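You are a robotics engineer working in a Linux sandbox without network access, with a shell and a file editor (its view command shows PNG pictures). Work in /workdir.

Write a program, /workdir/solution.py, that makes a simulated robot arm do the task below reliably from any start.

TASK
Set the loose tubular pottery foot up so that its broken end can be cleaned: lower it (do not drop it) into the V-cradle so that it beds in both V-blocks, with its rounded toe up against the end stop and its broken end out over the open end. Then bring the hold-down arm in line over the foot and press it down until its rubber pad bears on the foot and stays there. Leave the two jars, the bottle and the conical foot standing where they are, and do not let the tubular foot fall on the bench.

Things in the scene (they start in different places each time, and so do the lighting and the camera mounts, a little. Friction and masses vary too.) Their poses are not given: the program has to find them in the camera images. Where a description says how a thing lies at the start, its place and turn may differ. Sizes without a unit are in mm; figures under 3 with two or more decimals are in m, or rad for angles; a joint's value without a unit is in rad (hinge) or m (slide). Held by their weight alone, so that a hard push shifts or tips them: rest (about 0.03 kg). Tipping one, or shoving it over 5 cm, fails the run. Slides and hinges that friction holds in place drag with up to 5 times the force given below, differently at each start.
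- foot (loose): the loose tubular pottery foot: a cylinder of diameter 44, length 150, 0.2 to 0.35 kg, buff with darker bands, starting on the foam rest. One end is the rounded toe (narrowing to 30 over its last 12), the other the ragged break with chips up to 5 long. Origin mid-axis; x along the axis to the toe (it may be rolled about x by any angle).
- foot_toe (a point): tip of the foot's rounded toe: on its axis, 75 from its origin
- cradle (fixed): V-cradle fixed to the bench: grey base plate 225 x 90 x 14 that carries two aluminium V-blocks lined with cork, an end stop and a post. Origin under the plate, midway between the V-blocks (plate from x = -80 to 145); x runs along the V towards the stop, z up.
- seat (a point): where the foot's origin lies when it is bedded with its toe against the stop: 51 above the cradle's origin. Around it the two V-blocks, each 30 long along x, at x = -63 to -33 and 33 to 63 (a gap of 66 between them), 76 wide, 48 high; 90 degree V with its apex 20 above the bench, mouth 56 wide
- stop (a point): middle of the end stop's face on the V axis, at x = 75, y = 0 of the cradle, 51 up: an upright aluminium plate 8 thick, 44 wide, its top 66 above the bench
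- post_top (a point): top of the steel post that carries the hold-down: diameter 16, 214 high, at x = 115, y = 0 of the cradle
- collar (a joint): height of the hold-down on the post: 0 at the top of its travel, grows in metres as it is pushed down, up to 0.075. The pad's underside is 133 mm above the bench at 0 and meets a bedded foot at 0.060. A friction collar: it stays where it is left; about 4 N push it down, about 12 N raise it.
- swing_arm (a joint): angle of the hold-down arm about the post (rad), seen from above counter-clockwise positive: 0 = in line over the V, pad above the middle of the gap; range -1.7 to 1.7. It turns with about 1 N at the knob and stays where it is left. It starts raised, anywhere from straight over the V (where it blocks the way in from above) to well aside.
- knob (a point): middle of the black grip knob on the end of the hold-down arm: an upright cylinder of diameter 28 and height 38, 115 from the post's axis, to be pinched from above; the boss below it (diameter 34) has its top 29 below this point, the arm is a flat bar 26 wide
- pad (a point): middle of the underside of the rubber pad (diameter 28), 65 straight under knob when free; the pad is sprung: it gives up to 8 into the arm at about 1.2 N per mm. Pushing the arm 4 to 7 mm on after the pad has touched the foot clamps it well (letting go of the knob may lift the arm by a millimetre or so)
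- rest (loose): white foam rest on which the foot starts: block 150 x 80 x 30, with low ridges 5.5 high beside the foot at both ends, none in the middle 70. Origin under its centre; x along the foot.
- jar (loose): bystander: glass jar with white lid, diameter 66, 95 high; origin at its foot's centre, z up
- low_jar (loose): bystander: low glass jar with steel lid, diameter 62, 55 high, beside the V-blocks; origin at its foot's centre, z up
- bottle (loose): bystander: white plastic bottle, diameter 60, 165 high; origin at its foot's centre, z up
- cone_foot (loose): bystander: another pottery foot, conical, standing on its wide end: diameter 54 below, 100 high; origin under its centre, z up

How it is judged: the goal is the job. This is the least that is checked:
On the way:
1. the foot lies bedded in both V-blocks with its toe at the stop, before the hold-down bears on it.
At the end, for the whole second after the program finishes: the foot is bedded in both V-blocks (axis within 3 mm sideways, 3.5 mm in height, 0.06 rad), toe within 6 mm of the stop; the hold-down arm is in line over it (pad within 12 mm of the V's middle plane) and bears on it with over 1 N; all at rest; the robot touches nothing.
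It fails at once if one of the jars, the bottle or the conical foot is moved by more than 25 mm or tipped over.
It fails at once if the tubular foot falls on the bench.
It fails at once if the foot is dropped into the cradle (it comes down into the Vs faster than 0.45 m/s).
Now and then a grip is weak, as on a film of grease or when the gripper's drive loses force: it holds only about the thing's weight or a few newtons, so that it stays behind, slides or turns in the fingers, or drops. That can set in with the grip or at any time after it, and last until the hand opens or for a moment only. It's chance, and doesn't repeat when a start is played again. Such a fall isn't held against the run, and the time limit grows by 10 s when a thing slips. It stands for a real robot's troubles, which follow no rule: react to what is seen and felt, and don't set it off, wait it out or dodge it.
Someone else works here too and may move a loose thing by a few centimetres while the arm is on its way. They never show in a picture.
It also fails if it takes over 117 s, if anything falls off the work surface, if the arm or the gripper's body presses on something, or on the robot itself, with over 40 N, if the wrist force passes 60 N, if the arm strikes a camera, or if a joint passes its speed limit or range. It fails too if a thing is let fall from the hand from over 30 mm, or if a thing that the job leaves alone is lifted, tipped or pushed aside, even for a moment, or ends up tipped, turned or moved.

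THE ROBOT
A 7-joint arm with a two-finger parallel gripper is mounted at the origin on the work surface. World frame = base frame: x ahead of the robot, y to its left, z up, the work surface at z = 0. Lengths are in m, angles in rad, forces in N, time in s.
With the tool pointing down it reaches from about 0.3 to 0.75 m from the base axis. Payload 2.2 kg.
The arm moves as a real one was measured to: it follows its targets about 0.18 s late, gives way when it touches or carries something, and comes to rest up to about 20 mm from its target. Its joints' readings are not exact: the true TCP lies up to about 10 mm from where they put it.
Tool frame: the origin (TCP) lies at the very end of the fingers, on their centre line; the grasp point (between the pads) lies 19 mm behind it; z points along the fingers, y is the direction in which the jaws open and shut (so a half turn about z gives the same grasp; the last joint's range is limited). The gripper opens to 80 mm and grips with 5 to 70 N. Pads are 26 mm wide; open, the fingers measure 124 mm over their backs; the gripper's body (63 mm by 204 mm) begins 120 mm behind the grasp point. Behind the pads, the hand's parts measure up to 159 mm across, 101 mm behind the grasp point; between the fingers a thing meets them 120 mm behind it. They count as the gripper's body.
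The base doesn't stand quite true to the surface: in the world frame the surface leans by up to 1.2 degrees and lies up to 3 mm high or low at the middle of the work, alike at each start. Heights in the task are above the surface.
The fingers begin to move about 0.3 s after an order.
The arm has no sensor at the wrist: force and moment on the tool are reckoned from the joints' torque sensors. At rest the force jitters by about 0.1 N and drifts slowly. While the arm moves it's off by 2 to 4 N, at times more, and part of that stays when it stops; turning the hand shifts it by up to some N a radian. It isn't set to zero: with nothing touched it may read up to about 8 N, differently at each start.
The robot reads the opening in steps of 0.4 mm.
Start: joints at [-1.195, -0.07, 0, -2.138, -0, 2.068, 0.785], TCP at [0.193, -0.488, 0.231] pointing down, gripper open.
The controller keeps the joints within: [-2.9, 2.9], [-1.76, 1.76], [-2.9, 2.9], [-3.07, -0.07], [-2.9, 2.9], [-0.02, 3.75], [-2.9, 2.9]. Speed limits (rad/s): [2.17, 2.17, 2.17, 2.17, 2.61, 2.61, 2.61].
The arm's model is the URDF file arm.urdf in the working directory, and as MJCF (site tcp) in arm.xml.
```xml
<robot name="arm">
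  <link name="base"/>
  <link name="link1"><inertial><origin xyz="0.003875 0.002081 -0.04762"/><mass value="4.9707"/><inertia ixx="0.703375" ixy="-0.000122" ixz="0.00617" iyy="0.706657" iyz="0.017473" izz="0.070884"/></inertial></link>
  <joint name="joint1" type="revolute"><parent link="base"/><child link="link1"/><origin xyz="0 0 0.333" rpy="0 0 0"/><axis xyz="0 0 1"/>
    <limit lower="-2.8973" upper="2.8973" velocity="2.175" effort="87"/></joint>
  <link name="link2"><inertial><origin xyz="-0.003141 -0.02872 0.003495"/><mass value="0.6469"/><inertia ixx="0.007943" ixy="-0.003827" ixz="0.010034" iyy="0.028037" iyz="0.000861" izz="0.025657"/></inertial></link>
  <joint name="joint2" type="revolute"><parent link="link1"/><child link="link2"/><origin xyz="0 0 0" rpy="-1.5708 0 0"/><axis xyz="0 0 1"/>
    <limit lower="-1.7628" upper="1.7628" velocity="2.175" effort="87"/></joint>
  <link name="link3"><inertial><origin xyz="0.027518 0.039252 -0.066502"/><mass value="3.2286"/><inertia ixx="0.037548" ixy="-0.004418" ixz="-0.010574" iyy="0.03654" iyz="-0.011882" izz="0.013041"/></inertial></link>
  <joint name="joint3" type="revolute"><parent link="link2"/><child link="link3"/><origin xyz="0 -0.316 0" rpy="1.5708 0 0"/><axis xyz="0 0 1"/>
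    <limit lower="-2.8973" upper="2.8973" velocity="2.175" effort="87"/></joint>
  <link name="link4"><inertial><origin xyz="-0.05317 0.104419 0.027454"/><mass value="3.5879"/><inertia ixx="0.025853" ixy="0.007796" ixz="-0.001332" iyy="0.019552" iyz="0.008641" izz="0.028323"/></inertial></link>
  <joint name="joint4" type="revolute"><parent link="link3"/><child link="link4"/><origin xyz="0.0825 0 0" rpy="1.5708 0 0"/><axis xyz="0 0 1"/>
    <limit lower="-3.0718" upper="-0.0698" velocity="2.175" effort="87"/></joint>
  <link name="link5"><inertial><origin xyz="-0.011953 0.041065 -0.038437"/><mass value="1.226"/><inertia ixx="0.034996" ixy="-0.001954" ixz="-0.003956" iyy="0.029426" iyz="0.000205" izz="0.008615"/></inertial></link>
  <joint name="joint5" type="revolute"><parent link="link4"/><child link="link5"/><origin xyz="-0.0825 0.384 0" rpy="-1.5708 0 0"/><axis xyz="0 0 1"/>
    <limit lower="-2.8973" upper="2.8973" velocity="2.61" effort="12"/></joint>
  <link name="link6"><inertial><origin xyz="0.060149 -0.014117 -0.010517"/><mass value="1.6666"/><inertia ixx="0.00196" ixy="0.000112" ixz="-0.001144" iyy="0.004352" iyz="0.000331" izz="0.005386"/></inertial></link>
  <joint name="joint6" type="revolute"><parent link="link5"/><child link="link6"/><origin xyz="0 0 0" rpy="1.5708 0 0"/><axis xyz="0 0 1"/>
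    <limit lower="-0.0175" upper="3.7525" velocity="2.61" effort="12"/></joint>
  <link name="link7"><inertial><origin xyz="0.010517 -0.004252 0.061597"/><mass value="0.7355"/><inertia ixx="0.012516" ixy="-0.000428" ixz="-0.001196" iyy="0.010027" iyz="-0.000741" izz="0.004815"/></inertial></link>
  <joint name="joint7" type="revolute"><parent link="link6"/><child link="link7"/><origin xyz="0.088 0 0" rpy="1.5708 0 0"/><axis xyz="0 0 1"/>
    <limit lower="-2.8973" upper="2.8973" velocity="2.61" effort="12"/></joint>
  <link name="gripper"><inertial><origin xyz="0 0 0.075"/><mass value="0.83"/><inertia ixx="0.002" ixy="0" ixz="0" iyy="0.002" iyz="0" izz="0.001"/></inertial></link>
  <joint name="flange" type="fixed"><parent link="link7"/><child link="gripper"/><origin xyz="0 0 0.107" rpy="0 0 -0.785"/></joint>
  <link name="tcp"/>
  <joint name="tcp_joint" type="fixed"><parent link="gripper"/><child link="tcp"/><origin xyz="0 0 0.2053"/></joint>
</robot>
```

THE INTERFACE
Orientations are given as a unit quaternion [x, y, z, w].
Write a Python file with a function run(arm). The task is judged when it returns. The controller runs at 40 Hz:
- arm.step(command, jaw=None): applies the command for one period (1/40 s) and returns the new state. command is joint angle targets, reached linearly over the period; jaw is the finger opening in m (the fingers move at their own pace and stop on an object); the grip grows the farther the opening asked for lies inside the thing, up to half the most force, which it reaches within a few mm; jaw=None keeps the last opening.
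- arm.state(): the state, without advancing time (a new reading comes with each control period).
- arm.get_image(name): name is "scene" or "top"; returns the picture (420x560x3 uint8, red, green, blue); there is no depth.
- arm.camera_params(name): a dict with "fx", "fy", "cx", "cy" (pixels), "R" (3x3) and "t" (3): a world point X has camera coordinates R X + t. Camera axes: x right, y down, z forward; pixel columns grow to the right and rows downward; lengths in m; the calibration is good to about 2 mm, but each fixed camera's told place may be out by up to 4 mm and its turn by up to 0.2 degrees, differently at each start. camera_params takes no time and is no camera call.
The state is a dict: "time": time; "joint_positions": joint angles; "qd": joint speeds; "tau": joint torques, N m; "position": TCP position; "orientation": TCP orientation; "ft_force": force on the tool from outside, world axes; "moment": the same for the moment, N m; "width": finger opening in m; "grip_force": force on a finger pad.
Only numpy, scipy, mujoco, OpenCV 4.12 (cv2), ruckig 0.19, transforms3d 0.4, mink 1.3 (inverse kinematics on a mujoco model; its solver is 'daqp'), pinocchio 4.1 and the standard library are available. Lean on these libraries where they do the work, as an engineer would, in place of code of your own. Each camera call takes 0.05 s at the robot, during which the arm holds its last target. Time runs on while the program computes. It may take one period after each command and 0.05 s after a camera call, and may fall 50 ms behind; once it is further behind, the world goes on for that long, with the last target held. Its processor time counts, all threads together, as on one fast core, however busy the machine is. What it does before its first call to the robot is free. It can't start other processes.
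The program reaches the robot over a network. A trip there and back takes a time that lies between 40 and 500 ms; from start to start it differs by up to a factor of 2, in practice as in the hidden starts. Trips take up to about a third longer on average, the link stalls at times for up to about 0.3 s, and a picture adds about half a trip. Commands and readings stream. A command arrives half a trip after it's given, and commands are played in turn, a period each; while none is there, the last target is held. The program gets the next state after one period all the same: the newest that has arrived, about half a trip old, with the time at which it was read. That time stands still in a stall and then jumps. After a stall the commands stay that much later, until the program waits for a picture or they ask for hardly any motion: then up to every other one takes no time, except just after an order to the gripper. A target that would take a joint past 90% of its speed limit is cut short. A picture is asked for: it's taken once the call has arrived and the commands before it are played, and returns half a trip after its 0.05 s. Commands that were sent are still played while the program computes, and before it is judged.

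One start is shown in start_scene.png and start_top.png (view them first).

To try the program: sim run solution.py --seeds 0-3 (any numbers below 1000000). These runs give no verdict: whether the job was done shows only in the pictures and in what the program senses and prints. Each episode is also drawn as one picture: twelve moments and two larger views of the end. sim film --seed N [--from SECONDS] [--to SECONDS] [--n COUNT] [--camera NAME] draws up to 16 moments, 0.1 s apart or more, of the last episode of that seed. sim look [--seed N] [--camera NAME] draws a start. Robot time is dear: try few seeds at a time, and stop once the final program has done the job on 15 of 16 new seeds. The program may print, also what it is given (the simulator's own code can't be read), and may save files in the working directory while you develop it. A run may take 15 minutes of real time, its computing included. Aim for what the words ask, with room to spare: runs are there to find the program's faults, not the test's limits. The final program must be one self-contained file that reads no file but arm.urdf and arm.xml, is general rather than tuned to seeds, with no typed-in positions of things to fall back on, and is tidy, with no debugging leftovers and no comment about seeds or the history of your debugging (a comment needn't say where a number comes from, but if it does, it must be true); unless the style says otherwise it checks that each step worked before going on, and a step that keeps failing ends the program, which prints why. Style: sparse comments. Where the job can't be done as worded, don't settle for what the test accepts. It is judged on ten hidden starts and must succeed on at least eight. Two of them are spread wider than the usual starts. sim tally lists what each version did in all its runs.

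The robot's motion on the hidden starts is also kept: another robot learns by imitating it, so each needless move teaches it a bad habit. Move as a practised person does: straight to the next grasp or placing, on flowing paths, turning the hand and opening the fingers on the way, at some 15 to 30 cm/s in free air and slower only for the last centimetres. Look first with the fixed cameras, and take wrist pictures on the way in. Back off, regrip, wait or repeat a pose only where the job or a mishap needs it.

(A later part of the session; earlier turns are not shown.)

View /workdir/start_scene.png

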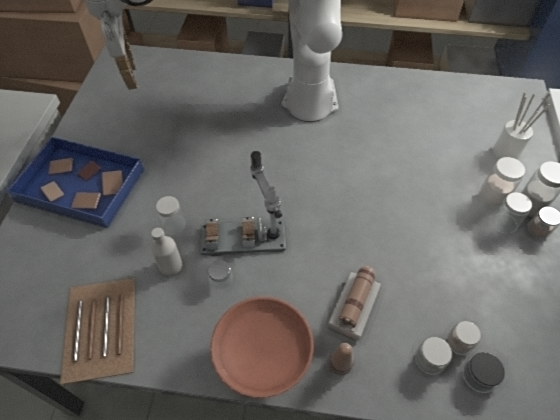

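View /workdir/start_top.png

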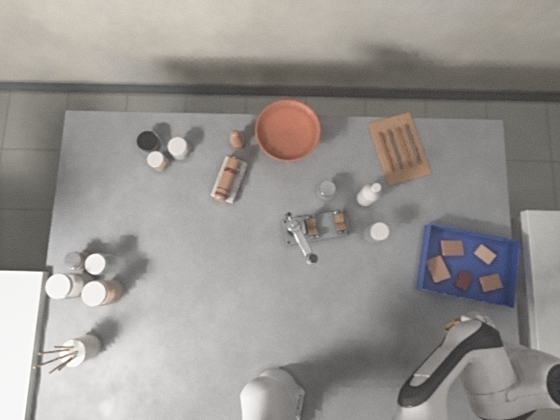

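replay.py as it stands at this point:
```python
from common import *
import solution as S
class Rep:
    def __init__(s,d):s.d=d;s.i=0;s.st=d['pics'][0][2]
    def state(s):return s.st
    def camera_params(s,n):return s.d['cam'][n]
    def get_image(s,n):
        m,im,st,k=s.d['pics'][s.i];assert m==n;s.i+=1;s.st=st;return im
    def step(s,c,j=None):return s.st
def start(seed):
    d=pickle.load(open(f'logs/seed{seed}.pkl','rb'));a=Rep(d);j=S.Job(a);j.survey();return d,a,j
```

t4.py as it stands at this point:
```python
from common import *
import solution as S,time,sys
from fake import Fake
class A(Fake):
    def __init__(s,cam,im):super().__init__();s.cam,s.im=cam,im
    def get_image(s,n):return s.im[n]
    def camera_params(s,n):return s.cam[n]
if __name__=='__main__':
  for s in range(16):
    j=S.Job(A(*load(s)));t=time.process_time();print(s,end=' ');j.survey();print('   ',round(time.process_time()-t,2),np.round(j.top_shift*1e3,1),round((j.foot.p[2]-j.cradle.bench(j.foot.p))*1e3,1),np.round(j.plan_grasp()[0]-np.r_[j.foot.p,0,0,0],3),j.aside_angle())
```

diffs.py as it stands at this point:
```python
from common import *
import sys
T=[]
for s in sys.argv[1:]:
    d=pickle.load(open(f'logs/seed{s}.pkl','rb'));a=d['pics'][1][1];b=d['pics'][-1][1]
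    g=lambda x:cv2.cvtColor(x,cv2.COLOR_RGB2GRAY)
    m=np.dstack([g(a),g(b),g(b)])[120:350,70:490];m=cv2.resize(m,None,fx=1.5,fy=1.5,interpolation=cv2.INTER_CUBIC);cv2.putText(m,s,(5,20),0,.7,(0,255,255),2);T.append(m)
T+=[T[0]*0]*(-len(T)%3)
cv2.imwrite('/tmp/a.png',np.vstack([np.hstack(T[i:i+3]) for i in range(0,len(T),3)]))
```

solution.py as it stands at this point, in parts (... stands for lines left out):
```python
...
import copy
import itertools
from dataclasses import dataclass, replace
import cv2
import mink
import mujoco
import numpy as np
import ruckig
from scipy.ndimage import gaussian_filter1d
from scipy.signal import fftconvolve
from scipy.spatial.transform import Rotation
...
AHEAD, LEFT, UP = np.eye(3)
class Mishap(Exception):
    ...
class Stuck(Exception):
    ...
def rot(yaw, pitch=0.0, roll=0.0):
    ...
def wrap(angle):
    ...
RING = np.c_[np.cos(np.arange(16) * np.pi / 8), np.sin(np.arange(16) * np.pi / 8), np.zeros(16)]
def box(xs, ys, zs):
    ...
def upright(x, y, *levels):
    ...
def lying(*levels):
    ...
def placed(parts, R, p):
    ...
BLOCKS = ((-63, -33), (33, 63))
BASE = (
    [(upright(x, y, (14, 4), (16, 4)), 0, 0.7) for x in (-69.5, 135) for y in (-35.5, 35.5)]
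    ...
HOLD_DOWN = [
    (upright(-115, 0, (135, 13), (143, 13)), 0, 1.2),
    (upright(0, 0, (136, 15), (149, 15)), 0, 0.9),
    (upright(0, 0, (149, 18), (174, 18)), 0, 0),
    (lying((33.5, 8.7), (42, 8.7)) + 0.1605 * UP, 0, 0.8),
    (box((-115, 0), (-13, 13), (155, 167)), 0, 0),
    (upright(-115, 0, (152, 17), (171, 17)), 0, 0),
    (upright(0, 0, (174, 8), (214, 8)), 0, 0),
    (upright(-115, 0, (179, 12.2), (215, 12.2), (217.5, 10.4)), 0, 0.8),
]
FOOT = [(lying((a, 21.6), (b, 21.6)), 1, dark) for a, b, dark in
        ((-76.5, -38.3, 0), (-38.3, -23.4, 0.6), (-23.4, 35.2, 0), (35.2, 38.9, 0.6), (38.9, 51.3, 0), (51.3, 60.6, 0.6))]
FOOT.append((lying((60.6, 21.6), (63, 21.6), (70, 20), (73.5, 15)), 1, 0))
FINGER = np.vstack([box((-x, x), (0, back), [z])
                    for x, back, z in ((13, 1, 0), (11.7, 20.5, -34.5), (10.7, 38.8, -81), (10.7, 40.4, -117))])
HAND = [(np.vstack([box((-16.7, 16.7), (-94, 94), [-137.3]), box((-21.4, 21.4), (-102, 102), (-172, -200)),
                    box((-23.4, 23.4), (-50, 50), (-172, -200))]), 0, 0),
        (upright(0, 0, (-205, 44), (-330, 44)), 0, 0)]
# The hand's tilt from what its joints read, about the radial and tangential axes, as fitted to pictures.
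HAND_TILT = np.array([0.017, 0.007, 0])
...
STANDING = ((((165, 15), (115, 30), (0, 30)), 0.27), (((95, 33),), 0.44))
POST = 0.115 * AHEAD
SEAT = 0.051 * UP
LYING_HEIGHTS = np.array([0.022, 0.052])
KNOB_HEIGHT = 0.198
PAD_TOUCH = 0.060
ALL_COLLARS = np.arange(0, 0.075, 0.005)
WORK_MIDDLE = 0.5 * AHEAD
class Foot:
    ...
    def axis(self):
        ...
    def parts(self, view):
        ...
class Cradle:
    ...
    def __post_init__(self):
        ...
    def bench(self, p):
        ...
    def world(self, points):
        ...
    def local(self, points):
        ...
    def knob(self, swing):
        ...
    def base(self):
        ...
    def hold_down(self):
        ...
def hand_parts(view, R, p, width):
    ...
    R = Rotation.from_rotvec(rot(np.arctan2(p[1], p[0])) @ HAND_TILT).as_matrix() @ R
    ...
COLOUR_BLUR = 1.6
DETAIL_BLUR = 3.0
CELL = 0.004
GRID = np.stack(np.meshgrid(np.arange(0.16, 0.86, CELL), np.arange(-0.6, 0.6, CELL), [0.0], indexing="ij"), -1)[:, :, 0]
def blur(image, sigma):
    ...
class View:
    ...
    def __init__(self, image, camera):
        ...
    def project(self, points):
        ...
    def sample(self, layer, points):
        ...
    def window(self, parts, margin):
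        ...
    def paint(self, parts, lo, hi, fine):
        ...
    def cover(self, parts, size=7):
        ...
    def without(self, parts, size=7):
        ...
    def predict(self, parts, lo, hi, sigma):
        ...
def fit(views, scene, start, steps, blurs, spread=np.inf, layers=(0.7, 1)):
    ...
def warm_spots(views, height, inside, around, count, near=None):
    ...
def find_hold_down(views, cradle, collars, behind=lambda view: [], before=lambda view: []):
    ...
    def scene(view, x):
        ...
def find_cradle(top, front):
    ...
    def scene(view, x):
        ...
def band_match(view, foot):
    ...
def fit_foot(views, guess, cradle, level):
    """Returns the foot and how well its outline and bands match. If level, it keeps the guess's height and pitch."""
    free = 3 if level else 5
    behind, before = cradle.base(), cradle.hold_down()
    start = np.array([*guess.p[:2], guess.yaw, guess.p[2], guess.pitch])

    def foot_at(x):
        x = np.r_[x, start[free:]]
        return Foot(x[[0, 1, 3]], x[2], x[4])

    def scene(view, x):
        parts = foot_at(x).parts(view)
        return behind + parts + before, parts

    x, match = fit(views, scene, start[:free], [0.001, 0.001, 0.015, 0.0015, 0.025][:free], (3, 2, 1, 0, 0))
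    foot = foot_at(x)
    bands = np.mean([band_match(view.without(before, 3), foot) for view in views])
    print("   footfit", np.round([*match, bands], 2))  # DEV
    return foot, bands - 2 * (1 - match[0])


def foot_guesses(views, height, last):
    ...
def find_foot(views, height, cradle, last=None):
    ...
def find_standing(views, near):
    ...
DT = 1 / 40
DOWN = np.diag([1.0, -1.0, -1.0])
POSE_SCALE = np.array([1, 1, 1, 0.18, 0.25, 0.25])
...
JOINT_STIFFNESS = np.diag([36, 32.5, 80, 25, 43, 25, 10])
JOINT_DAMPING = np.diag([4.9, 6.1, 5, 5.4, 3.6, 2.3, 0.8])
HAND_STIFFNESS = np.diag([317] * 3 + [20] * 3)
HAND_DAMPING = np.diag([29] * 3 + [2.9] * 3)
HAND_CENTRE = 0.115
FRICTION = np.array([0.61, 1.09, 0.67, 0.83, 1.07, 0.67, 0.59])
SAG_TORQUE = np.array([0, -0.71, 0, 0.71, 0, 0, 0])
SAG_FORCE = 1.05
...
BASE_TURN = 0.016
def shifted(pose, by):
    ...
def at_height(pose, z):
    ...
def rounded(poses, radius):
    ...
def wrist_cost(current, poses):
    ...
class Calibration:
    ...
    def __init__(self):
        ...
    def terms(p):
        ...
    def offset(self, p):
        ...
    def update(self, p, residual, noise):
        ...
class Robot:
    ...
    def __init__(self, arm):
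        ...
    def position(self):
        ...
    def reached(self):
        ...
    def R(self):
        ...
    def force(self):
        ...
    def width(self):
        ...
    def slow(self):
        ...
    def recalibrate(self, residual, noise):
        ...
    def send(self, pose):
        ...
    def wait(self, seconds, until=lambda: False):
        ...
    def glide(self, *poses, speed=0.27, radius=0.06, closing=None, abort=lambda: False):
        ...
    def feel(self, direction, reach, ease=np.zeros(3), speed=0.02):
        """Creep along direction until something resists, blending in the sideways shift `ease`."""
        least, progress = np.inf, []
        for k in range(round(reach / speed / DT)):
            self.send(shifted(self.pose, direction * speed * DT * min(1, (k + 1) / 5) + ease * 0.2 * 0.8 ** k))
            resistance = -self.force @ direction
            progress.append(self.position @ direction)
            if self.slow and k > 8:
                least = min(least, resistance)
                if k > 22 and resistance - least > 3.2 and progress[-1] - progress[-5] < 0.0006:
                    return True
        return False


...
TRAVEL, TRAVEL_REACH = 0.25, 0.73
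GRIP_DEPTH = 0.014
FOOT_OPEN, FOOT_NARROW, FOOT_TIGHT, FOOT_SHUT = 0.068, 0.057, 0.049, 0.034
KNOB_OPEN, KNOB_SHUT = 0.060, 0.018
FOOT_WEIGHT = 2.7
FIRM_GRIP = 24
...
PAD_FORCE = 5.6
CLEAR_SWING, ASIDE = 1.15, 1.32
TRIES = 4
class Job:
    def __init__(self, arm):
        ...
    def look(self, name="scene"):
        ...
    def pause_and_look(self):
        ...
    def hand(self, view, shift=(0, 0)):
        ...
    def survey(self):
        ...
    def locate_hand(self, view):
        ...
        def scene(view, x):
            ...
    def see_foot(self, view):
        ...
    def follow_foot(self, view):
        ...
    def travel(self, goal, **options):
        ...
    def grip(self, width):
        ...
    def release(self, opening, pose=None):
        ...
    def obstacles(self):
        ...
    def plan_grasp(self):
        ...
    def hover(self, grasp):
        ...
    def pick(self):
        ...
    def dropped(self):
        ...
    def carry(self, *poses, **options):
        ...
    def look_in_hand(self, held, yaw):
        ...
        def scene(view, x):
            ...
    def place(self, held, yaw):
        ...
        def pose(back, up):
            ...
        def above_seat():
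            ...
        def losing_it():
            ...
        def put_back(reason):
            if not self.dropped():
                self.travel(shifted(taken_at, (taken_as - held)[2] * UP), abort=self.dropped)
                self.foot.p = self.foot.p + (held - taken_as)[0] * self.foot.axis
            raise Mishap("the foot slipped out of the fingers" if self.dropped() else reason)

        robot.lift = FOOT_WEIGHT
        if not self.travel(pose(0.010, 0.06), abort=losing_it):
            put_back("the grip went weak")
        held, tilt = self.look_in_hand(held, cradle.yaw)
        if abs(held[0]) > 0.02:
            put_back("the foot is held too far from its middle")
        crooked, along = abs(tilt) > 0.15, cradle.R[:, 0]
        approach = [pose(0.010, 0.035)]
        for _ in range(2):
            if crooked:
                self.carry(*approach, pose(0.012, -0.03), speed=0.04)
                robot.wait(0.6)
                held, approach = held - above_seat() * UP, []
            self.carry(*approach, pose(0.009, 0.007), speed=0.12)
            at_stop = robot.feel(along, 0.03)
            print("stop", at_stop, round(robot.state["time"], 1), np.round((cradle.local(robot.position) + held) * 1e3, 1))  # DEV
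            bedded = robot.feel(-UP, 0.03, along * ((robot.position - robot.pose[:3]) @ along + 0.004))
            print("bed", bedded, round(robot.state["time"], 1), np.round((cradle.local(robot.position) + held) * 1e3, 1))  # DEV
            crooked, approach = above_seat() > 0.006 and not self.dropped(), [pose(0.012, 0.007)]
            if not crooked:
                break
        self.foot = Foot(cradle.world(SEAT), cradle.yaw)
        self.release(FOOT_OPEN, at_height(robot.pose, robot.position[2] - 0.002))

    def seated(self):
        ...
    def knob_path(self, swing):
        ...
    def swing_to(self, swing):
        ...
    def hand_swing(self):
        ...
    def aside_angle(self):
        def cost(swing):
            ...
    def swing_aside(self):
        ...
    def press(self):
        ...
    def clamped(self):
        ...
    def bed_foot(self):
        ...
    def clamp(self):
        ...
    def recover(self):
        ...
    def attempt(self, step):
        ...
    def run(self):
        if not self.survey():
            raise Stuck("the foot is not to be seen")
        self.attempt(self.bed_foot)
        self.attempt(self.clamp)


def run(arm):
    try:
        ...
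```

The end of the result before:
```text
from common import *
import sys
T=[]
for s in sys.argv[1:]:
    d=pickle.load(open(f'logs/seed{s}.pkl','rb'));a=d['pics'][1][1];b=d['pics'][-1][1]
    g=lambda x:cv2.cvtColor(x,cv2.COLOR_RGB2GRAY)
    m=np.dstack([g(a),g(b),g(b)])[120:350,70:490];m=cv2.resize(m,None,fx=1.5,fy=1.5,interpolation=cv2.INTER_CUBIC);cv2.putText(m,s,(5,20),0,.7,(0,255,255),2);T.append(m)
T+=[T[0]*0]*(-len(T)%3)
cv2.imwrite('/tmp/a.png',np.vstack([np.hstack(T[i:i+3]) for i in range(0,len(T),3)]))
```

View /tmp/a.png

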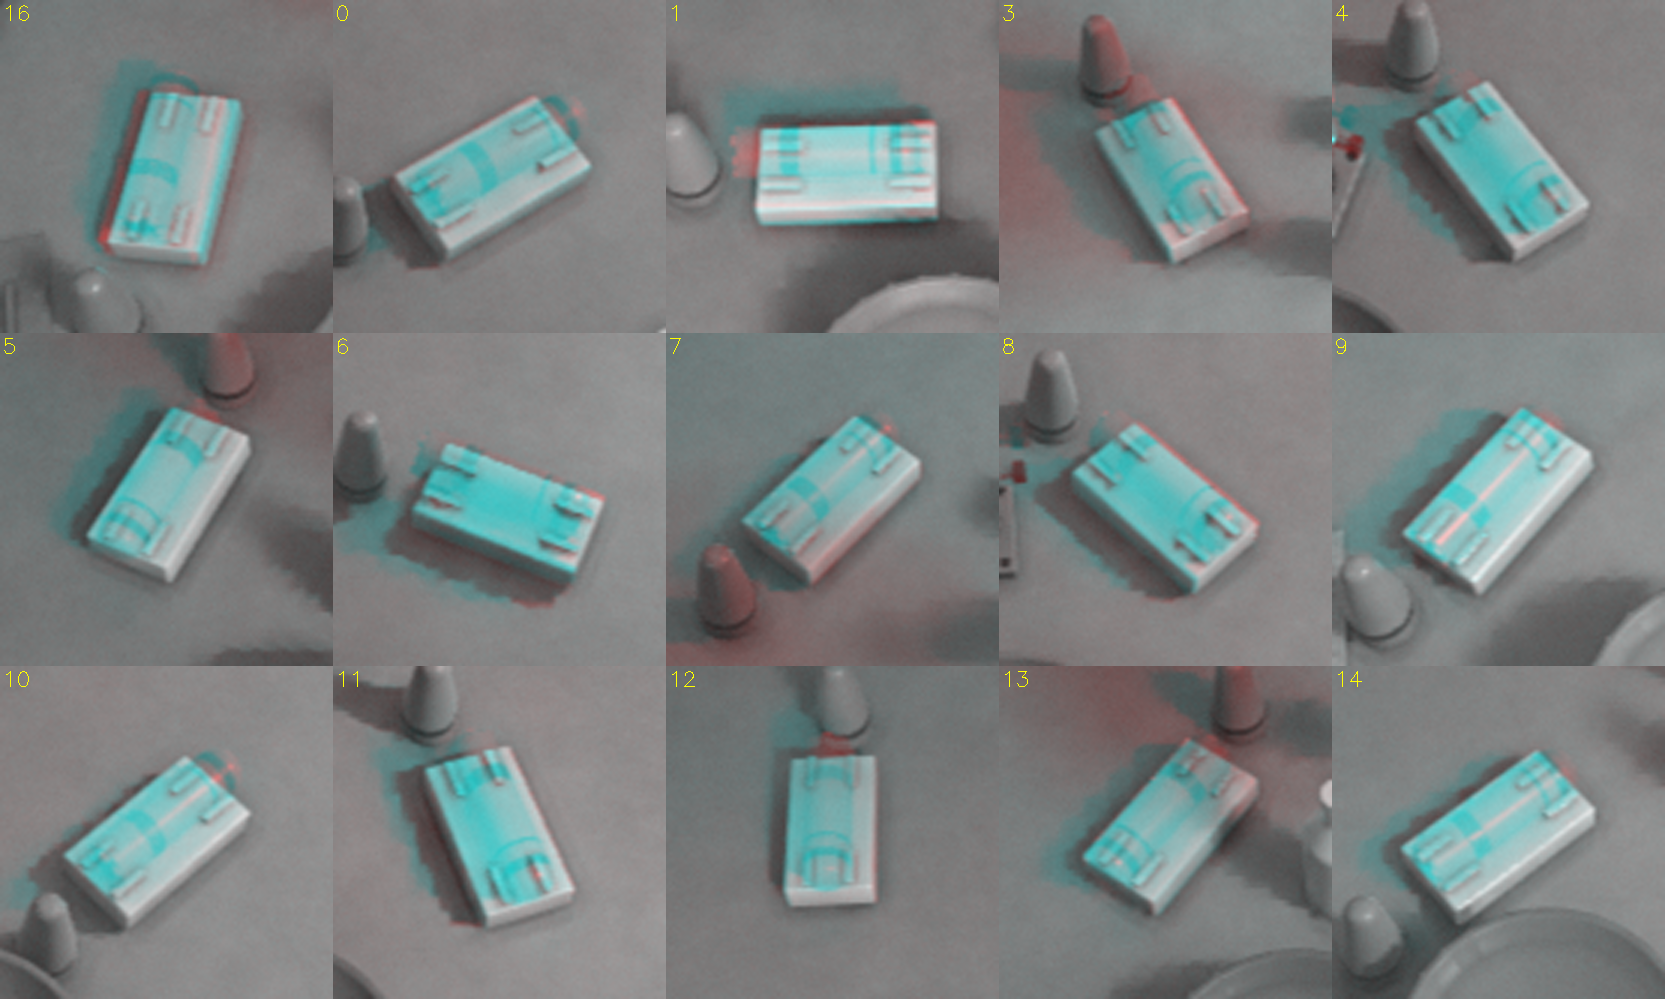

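```bash
cd /workdir && cat > t13.py <<'E'
from replay import *
import io,contextlib,re
np.set_printoptions(suppress=True,precision=3)
for s in (1,3,4,5,6,7,8,9,10,11,12,13,14,16,17,18,53,92,164):
  with contextlib.redirect_stdout(io.StringIO()):
    d,a,j=start(s);c0=j.cradle;row=[]
    for i in (-2,-1):
      n,im,st,k=d['pics'][i];a.i=len(d['pics'])+i;v=j.look();j.robot.calibration.x=d['log'][k-1][3]
      j.foot=S.Foot(c0.world(S.SEAT),c0.yaw)
      j.cradle=S.find_hold_down([v],c0,S.ALL_COLLARS,j.foot.parts,j.hand)
      f=j.see_foot(v);row+=[*(c0.local(f.p)-S.SEAT)[:2]*1e3,S.wrap(f.yaw-c0.yaw)]
  print(s,np.round(row,3),round(j.cradle.collar,4),round(j.cradle.swing,3))
E
python t13.py
```

```text
1 [-0.491  0.451 -0.018 -1.368 -0.706 -0.047] 0.0615 0.004
3 [-0.876 -1.17  -0.027 -1.232 -3.522 -0.045] 0.0613 0.025
4 [-0.975  0.314 -0.001 -1.791 -0.093 -0.006] 0.0618 0.013
5 [-0.394 -0.44   0.002 -0.926 -0.581 -0.003] 0.063 -0.009
6 [-0.482  0.517 -0.001 -1.038  0.929 -0.007] 0.0618 -0.002
7 [-0.938  0.729 -0.02  -1.328  0.418 -0.022] 0.0601 0.036
8 [-0.428 -0.405 -0.012 -1.059 -0.95  -0.008] 0.0617 -0.006
9 [-0.698 -0.279 -0.009 -0.727 -0.689 -0.037] 0.0605 0.026
10 [-1.135  0.559 -0.01  -2.081  0.177 -0.007] 0.0603 0.017
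11 [-1.142 -0.27  -0.009 -1.848 -0.329  0.002] 0.0622 -0.001
12 [-1.068 -1.602 -0.021 -0.872 -3.502 -0.077] 0.0649 -0.001
13 [-0.349 -0.344  0.    -0.757 -0.897 -0.012] 0.0614 -0.005
14 [-0.563 -0.668 -0.014 -0.84  -0.955 -0.035] 0.0609 0.012
16 [-0.487 -0.941 -0.012 -0.35  -1.38  -0.042] 0.0635 0.011
17 [-0.742  0.204 -0.009 -1.469  0.562  0.001] 0.0627 -0.003
18 [-0.654 -0.721 -0.02  -1.347 -1.553 -0.019] 0.0634 -0.005
53 [-0.734 -0.769 -0.011 -1.265 -1.191 -0.004] 0.0633 0.023
92 [-1.555  0.366 -0.016 -2.039  0.499 -0.003] 0.0622 0.048
164 [-0.637 -1.039 -0.013 -1.428 -0.6   -0.004] 0.0621 -0.012
```

```bash
cd /workdir && cp solution.py keep_dev_src.py && python - <<'E'
s=open('solution.py').read()
s=''.join(l for l in s.splitlines(True) if not l.rstrip().endswith('# DEV'))
def rep(a,b):
    global s
    assert s.count(a)==1,a
    s=s.replace(a,b)
rep('''            at_stop = robot.feel(along, 0.03)
            bedded = robot.feel(-UP,''','''            robot.feel(along, 0.03)
            robot.feel(-UP,''')
rep('''            if not crooked:
                break
        self.foot''','''            if not crooked:
                break
        else:
            put_back("the foot does not settle into the V-blocks")
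        self.foot''')
rep('''        """Creep along direction until something resists, blending in the sideways shift `ease`."""''',
    '''        """Creep along direction until something resists or `reach` is used up, blending in the shift `ease`."""''')
rep('''progress[-1] - progress[-5] < 0.0006:
                    return True
        return False
''','''progress[-1] - progress[-5] < 0.0006:
                    return
''')
rep('''        self.attempt(self.clamp)
''','''        self.attempt(self.clamp)
        gap = max(-self.cradle.local(self.foot.p)[0], 0)
        print(f"Done: the camera shows the toe {1000 * gap:.1f} mm from the stop, the hold-down "
              f"{self.cradle.swing:+.3f} rad from in line and its collar {1000 * self.cradle.collar:.1f} mm down.")
''')
rep('''    foot = foot_at(x)
    bands''','''    foot = foot_at(x)
    bands''')
open('solution.py','w').write(s)
E
grep -n -e DEV -e print solution.py; awk 'length>120' solution.py; wc -l solution.py; python -m pyflakes solution.py 2>&1 | head
python - <<'E'
import ast,re,collections
s=open('/workdir/solution.py').read();t=ast.parse(s)
names=collections.Counter(re.findall(r'[A-Za-z_]\w*',s))
print([n for n in {x.id for x in ast.walk(t) if isinstance(x,ast.Name)}|{x.name for x in ast.walk(t) if isinstance(x,(ast.FunctionDef,ast.alias))}|{x.attr for x in ast.walk(t) if isinstance(x,ast.Attribute) and isinstance(x.ctx,ast.Store)} if names[n]==1 and n not in dir(__builtins__)])
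E
cat > t14.py <<'E'
from t4 import *
for r in (.3,.7,.75,.78,.8,.83):
  out=[]
  for z in (.037,.14,.25):
    R=S.Robot(Fake());R.glide(np.r_[r,0,z,0,0,0]);R.wait(.5);T=R.ik.get_transform_frame_to_world('tcp','site')
    out.append((round(float(np.linalg.norm(T.translation()+R.calibration.offset(R.pose)-[r,0,z]))*1e3,1),round(float(np.arccos(-T.rotation().as_matrix()[2,2])),3)))
  print(r,out)
E
python t14.py
```

```text
958:                print(f"{self.robot.state['time']:.1f} s: {mishap}")
969:        print(f"Done: the camera shows the toe {1000 * gap:.1f} mm from the stop, the hold-down "
977:        print("Stopped:", reason)
        ((-76.5, -38.3, 0), (-38.3, -23.4, 0.6), (-23.4, 35.2, 0), (35.2, 38.9, 0.6), (38.9, 51.3, 0), (51.3, 60.6, 0.6))]
    warm = sum(view.sample(np.clip(4 * np.abs(view.warm) - 1.6, -1, 1) * view.trust, GRID + height * UP) for view in views)
        return np.vstack([self.cradle.world(np.vstack([blocks, stop, upright(115, 0, (214, 8))])), *arm, *self.standing])
        return -0.0048 < x < 0.004 and abs(y) < 0.006 and abs(z) < 0.006 and abs(wrap(self.foot.yaw - self.cradle.yaw)) < 0.1
977 solution.py
['numpy', 'target_position', 'control_interface', 'max_jerk', 'max_acceleration', '__post_init__', 'max_velocity']
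0.3 [(10.4, 0.013), (0.0, 0.0), (0.0, 0.0)]
0.7 [(0.0, 0.0), (0.0, 0.0), (0.0, 0.0)]
0.75 [(0.0, 0.0), (0.0, 0.0), (0.0, 0.0)]
0.78 [(0.0, 0.0), (0.0, 0.0), (6.9, 0.009)]
0.8 [(0.0, 0.0), (1.9, 0.002), (20.2, 0.026)]
0.83 [(16.5, 0.021), (22.9, 0.029), (40.4, 0.052)]
```

```bash
cd /workdir && python - <<'E'
s=open('solution.py').read()
def rep(a,b):
    global s
    assert s.count(a)==1,a
    s=s.replace(a,b)
rep('''FOOT = [(lying((a, 21.6), (b, 21.6)), 1, dark) for a, b, dark in
        ((-76.5, -38.3, 0), (-38.3, -23.4, 0.6), (-23.4, 35.2, 0), (35.2, 38.9, 0.6), (38.9, 51.3, 0), (51.3, 60.6, 0.6))]
''','''BAND_EDGES = (-76.5, -38.3, -23.4, 35.2, 38.9, 51.3, 60.6)
FOOT = [(lying((a, 21.6), (b, 21.6)), 1, dark) for a, b, dark in zip(BAND_EDGES, BAND_EDGES[1:], (0, 0.6) * 3)]
''')
rep('''GRID + height * UP) for view in views)''','''GRID + height * UP)
               for view in views)''')
rep('''        return np.vstack([self.cradle.world(np.vstack([blocks, stop, upright(115, 0, (214, 8))])), *arm, *self.standing])
''','''        post = upright(115, 0, (214, 8))
        return np.vstack([self.cradle.world(np.vstack([blocks, stop, post])), *arm, *self.standing])
''')
rep('''        return -0.0048 < x < 0.004 and abs(y) < 0.006 and abs(z) < 0.006 and abs(wrap(self.foot.yaw - self.cradle.yaw)) < 0.1
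''','''        turn = wrap(self.foot.yaw - self.cradle.yaw)
        return -0.0048 < x < 0.004 and abs(y) < 0.006 and abs(z) < 0.006 and abs(turn) < 0.1
''')
open('solution.py','w').write(s)
E
sim run solution.py --seeds 200-203
```

```text
seed 200: ran (37.59 s, 0.74 s of it while the program computed)
  peaks (forces smoothed over 0.04 s; joint_speed as a share of its limit): {'wrist_N': 19.09, 'joint_speed': 0.6}
  printed:
    Done: the camera shows the toe 1.6 mm from the stop, the hold-down -0.008 rad from in line and its collar 63.8 mm down.
seed 201: ran (34.66 s, 0.78 s of it while the program computed)
  peaks (forces smoothed over 0.04 s; joint_speed as a share of its limit): {'wrist_N': 16.6, 'joint_speed': 0.59}
  printed:
    Done: the camera shows the toe 0.7 mm from the stop, the hold-down +0.010 rad from in line and its collar 63.2 mm down.
seed 202: ran (36.44 s, 0.68 s of it while the program computed)
  peaks (forces smoothed over 0.04 s; joint_speed as a share of its limit): {'wrist_N': 17.91, 'joint_speed': 0.46}
  printed:
    Done: the camera shows the toe 0.8 mm from the stop, the hold-down +0.008 rad from in line and its collar 65.7 mm down.
seed 203: ran (35.91 s, 0.69 s of it while the program computed)
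  peaks (forces smoothed over 0.04 s; joint_speed as a share of its limit): {'wrist_N': 17.15, 'joint_speed': 0.47}
  printed:
    Done: the camera shows the toe 0.8 mm from the stop, the hold-down +0.027 rad from in line and its collar 64.5 mm down.
seed 200 drawn, picture: /workdir/pics/film_48_200.png
seed 201 drawn, picture: /workdir/pics/film_48_201.png
seed 202 drawn, picture: /workdir/pics/film_48_202.png
seed 203 drawn, picture: /workdir/pics/film_48_203.png
4 run
```

```bash
cd /workdir && cat > ends.py <<'E'
import cv2,sys,glob,numpy as np,os
T=[]
for s in sys.argv[1:]:
    f=max(glob.glob(f'pics/film_*_{s}.png'),key=os.path.getmtime);im=cv2.imread(f)
    a=cv2.resize(im[0:225,0:300],(600,450),interpolation=cv2.INTER_CUBIC);b=im[675:1125,600:1200]
    t=np.hstack([a[150:420,80:540],b[150:420,80:540]]);cv2.putText(t,s,(4,20),0,.7,(0,255,255),2);T.append(t)
T+=[T[0]*0]*(len(T)%2)
cv2.imwrite('/tmp/a.png',np.vstack([np.hstack(T[i:i+2]) for i in range(0,len(T),2)]))
E
python ends.py 200 201 202 203; sim tally | tail -2
```

View /tmp/a.png

View /workdir/pics/film_48_200.png

```text
version 14, dev.py: 1 runs, on seeds 16; peak wrist force 17 N, highest fall 0 mm, largest shift of a thing to be left alone 12 mm
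version 15, solution.py as it stands: 4 runs, on seeds 200-203; peak wrist force 19 N, highest fall 0 mm, largest shift of a thing to be left alone 4 mm
```

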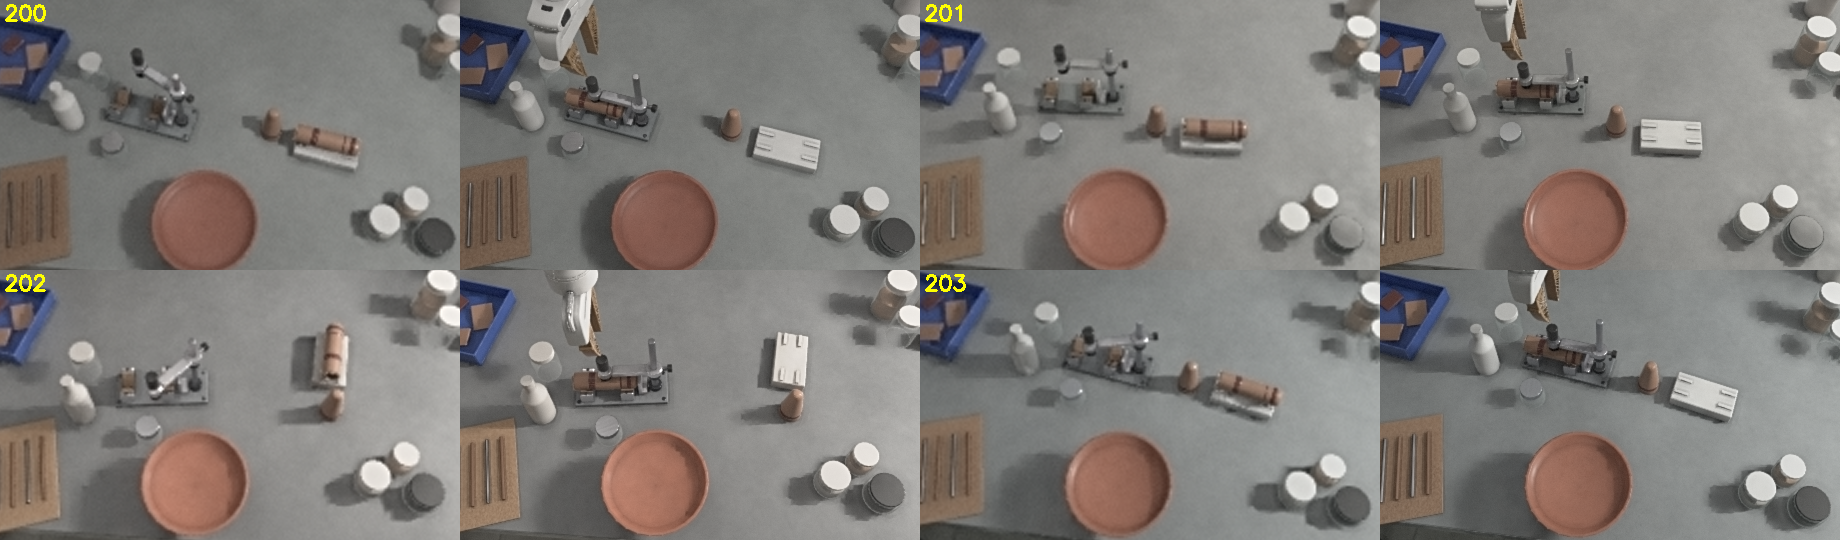

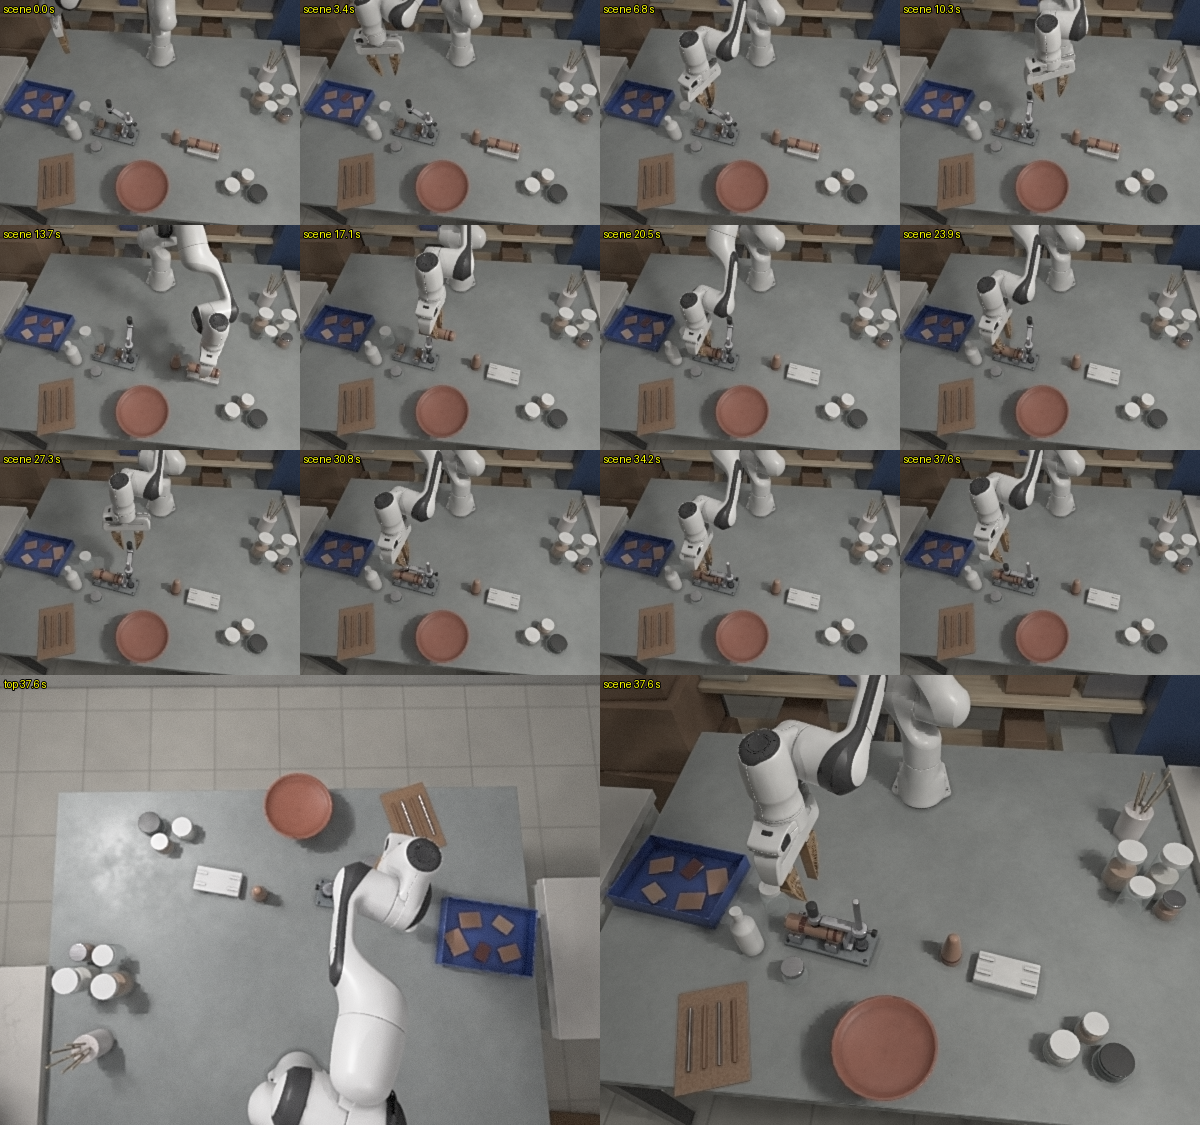

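```bash
cd /workdir && sim run solution.py --seeds 204-209 | grep -v drawn; python ends.py 204 205 206 207 208 209; sim tally | tail -1
```

View /tmp/a.png

```text
seed 204: ran (33.57 s, 0.71 s of it while the program computed)
  peaks (forces smoothed over 0.04 s; joint_speed as a share of its limit): {'wrist_N': 17.13, 'joint_speed': 0.62}
  printed:
    Done: the camera shows the toe 1.3 mm from the stop, the hold-down -0.007 rad from in line and its collar 61.8 mm down.
seed 205: ran (34.54 s, 0.8 s of it while the program computed)
  peaks (forces smoothed over 0.04 s; joint_speed as a share of its limit): {'wrist_N': 18.19, 'joint_speed': 0.65}
  printed:
    Done: the camera shows the toe 1.5 mm from the stop, the hold-down -0.017 rad from in line and its collar 63.1 mm down.
seed 206: ran (34.01 s, 0.8 s of it while the program computed)
  peaks (forces smoothed over 0.04 s; joint_speed as a share of its limit): {'wrist_N': 15.16, 'joint_speed': 0.47}
  printed:
    Done: the camera shows the toe 1.4 mm from the stop, the hold-down +0.024 rad from in line and its collar 62.8 mm down.
seed 207: ran (34.63 s, 0.72 s of it while the program computed)
  peaks (forces smoothed over 0.04 s; joint_speed as a share of its limit): {'wrist_N': 16.49, 'joint_speed': 0.57}
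  printed:
    Done: the camera shows the toe 1.4 mm from the stop, the hold-down -0.023 rad from in line and its collar 61.3 mm down.
seed 208: ran (34.55 s, 1.09 s of it while the program computed)
  peaks (forces smoothed over 0.04 s; joint_speed as a share of its limit): {'wrist_N': 19.74, 'joint_speed': 0.46}
  printed:
    Done: the camera shows the toe 1.1 mm from the stop, the hold-down +0.043 rad from in line and its collar 63.9 mm down.
seed 209: ran (37.52 s, 0.87 s of it while the program computed)
  peaks (forces smoothed over 0.04 s; joint_speed as a share of its limit): {'wrist_N': 16.61, 'joint_speed': 0.66}
  printed:
    Done: the camera shows the toe 1.5 mm from the stop, the hold-down -0.002 rad from in line and its collar 61.7 mm down.
6 run
version 15, solution.py as it stands: 10 runs, on seeds 200-209; peak wrist force 20 N, highest fall 0 mm, largest shift of a thing to be left alone 4 mm
```

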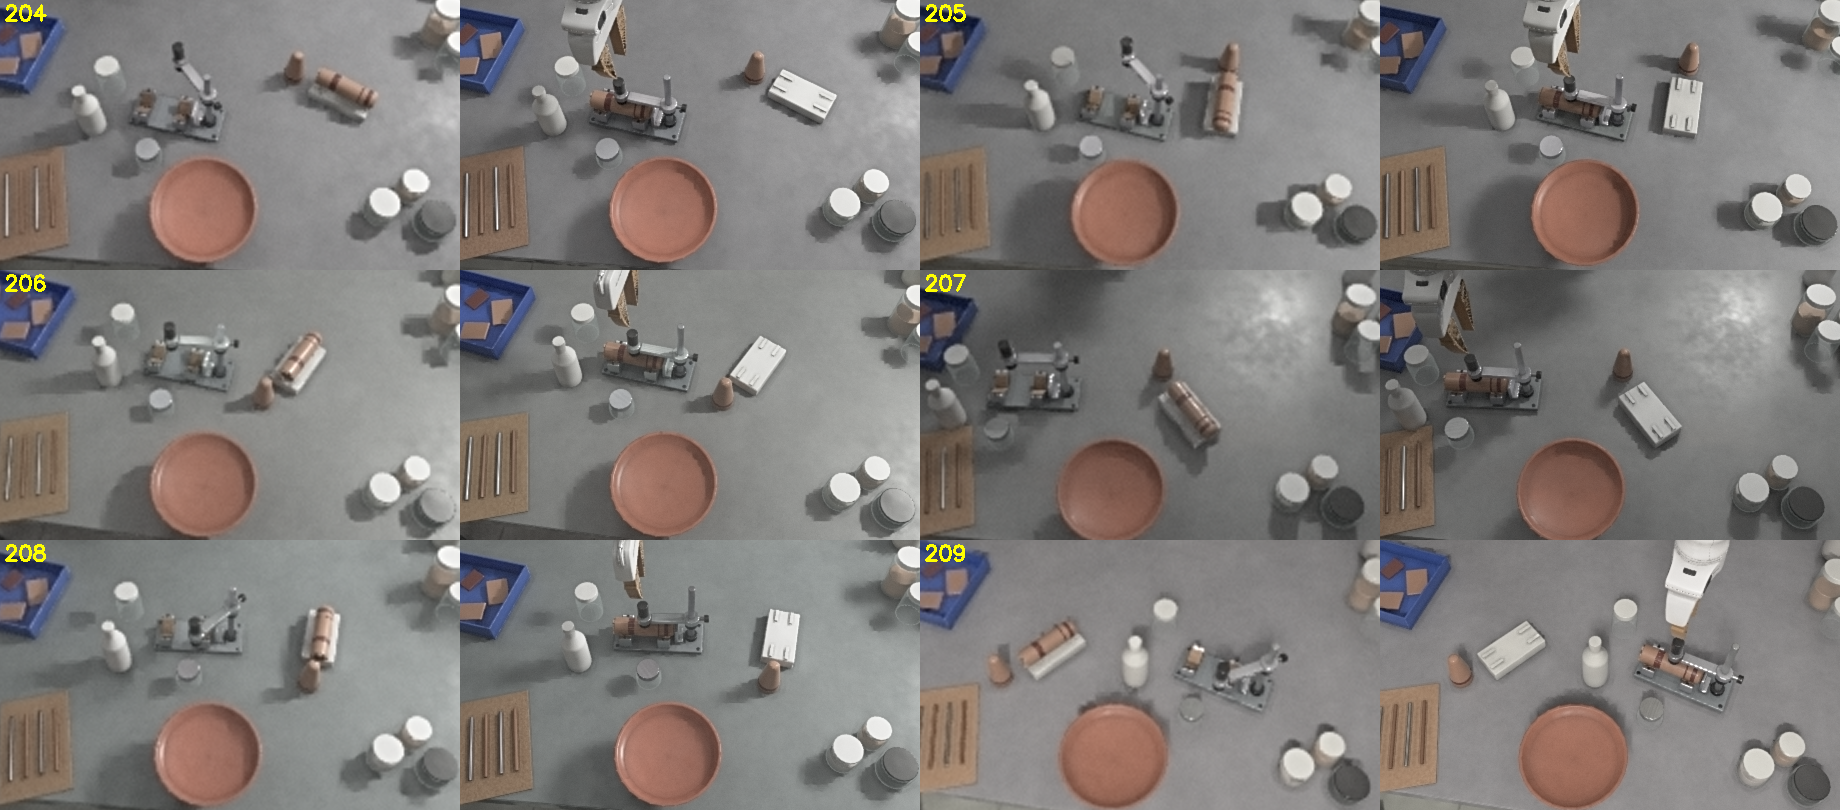

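```bash
cd /workdir && sim run solution.py --seeds 210-215 | grep -v drawn; python ends.py 210 211 212 213 214 215; sim tally | tail -1
```

View /tmp/a.png

```text
seed 210: ran (39.16 s, 0.79 s of it while the program computed)
  peaks (forces smoothed over 0.04 s; joint_speed as a share of its limit): {'wrist_N': 17.2, 'joint_speed': 0.63}
  printed:
    Done: the camera shows the toe 1.3 mm from the stop, the hold-down +0.015 rad from in line and its collar 63.3 mm down.
seed 211: ran (35.8 s, 0.72 s of it while the program computed)
  peaks (forces smoothed over 0.04 s; joint_speed as a share of its limit): {'wrist_N': 17.96, 'joint_speed': 0.57}
  printed:
    Done: the camera shows the toe 1.6 mm from the stop, the hold-down -0.019 rad from in line and its collar 63.4 mm down.
seed 212: ran (35.58 s, 0.78 s of it while the program computed)
  peaks (forces smoothed over 0.04 s; joint_speed as a share of its limit): {'wrist_N': 18.05, 'joint_speed': 0.6}
  printed:
    Done: the camera shows the toe 1.5 mm from the stop, the hold-down -0.006 rad from in line and its collar 64.0 mm down.
seed 213: ran (34.98 s, 0.72 s of it while the program computed)
  peaks (forces smoothed over 0.04 s; joint_speed as a share of its limit): {'wrist_N': 16.97, 'joint_speed': 0.66}
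  printed:
    Done: the camera shows the toe 1.4 mm from the stop, the hold-down +0.001 rad from in line and its collar 63.2 mm down.
seed 214: ran (35.03 s, 0.78 s of it while the program computed)
  peaks (forces smoothed over 0.04 s; joint_speed as a share of its limit): {'wrist_N': 17.07, 'joint_speed': 0.52}
  printed:
    Done: the camera shows the toe 0.5 mm from the stop, the hold-down +0.005 rad from in line and its collar 64.0 mm down.
seed 215: ran (33.31 s, 0.71 s of it while the program computed)
  peaks (forces smoothed over 0.04 s; joint_speed as a share of its limit): {'wrist_N': 16.7, 'joint_speed': 0.52}
  printed:
    Done: the camera shows the toe 0.8 mm from the stop, the hold-down +0.024 rad from in line and its collar 62.9 mm down.
6 run
version 15, solution.py as it stands: 16 runs, on seeds 200-215; peak wrist force 20 N, highest fall 0 mm, largest shift of a thing to be left alone 4 mm
```

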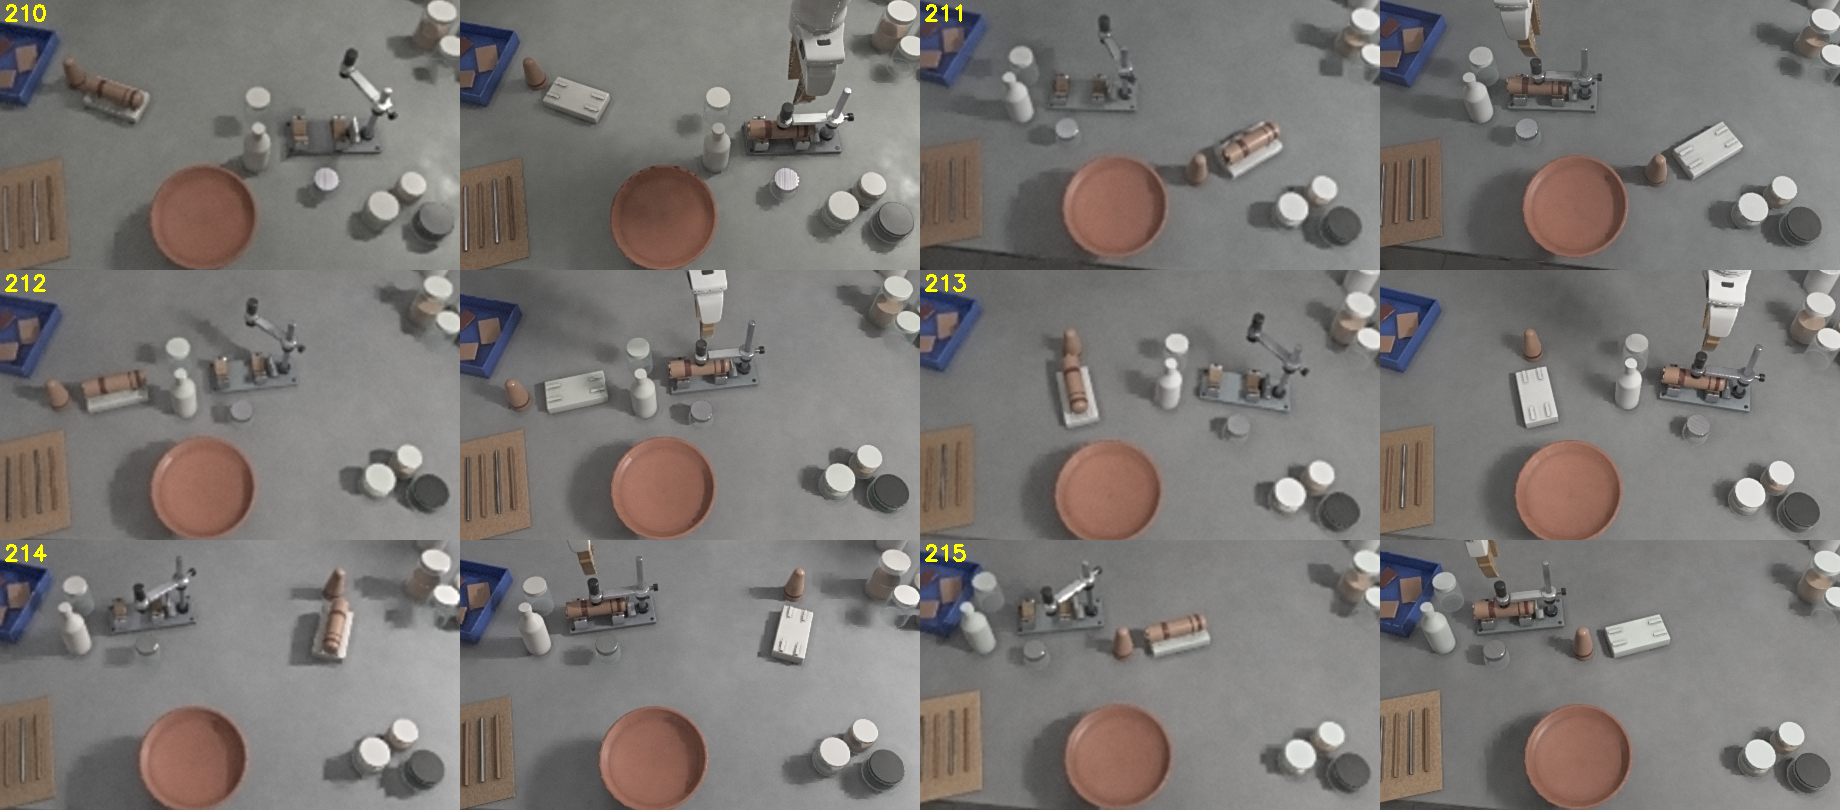

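```bash
cd /workdir && grep -n '#' solution.py; grep -n -e 'open(' -e from_xml -e '^import' -e '^from' solution.py; sim tally
```

```text
36:# Shapes, given in mm. A part is (corners of a convex body, warmth of colour, darkness).
84:# The hand's tilt from what its joints read, about the radial and tangential axes, as fitted to pictures.
87:# The bottle and the tall jar: their outlining circles as (height, radius), and the least match that counts.
153:# Vision: paint the shapes as a camera would see them and move them until they match the picture.
396:# Motion. A pose is [x, y, z, yaw, pitch, roll] of the fingertips; at pitch = roll = 0 they point down.
402:# The arm's springs, damping, friction and sag, fitted to recordings of its motion in free air.
411:# The cameras see the hand turned about the base by roughly this much from what the joints read.
572:# The job.
580:# The arm runs on about 2 mm after this rise in force, which makes 6 to 7 mm past the pad's first touch.
695:    # The foot
832:    # The hold-down
2:import copy
3:import itertools
4:from dataclasses import dataclass, replace
6:import cv2
7:import mink
8:import mujoco
9:import numpy as np
10:import ruckig
11:from scipy.ndimage import gaussian_filter1d
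12:from scipy.signal import fftconvolve
13:from scipy.spatial.transform import Rotation
465:        self.model = mujoco.MjModel.from_xml_path("arm.xml")
versions 1-3: 17 runs
version 4, exp2.py: 4 runs, on seeds 0,2,4-5; peak wrist force 17 N, highest fall 0 mm, largest shift of a thing to be left alone 0 mm
version 5, dev.py: 2 runs, on seeds 0,2; peak wrist force 15 N, highest fall 0 mm, largest shift of a thing to be left alone 1 mm
version 6, dev.py: 6 runs, on seeds 0-1,3-6; peak wrist force 16 N, highest fall 0 mm, largest shift of a thing to be left alone 7 mm
version 7, dev.py: 8 runs, on seeds 7-14; peak wrist force 17 N, highest fall 0 mm, largest shift of a thing to be left alone 4 mm
version 8, dev.py: 1 runs, on seeds 53; peak wrist force 16 N, highest fall 0 mm, largest shift of a thing to be left alone 0 mm
version 9, dev.py: 1 runs, on seeds 164; peak wrist force 32 N, highest fall 0 mm, largest shift of a thing to be left alone 0 mm
version 10, dev.py: 1 runs, on seeds 92; peak wrist force 15 N, highest fall 1 mm, largest shift of a thing to be left alone 2 mm
version 11, dev.py: 1 runs, on seeds 16; peak wrist force 4 N, highest fall 0 mm, largest shift of a thing to be left alone 4 mm
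version 12, dev.py: 1 runs, on seeds 17; peak wrist force 19 N, highest fall 0 mm, largest shift of a thing to be left alone 0 mm
version 13, dev.py: 1 runs, on seeds 18; peak wrist force 19 N, highest fall 0 mm, largest shift of a thing to be left alone 1 mm
version 14, dev.py: 1 runs, on seeds 16; peak wrist force 17 N, highest fall 0 mm, largest shift of a thing to be left alone 12 mm
version 15, solution.py as it stands: 16 runs, on seeds 200-215; peak wrist force 20 N, highest fall 0 mm, largest shift of a thing to be left alone 4 mm
```

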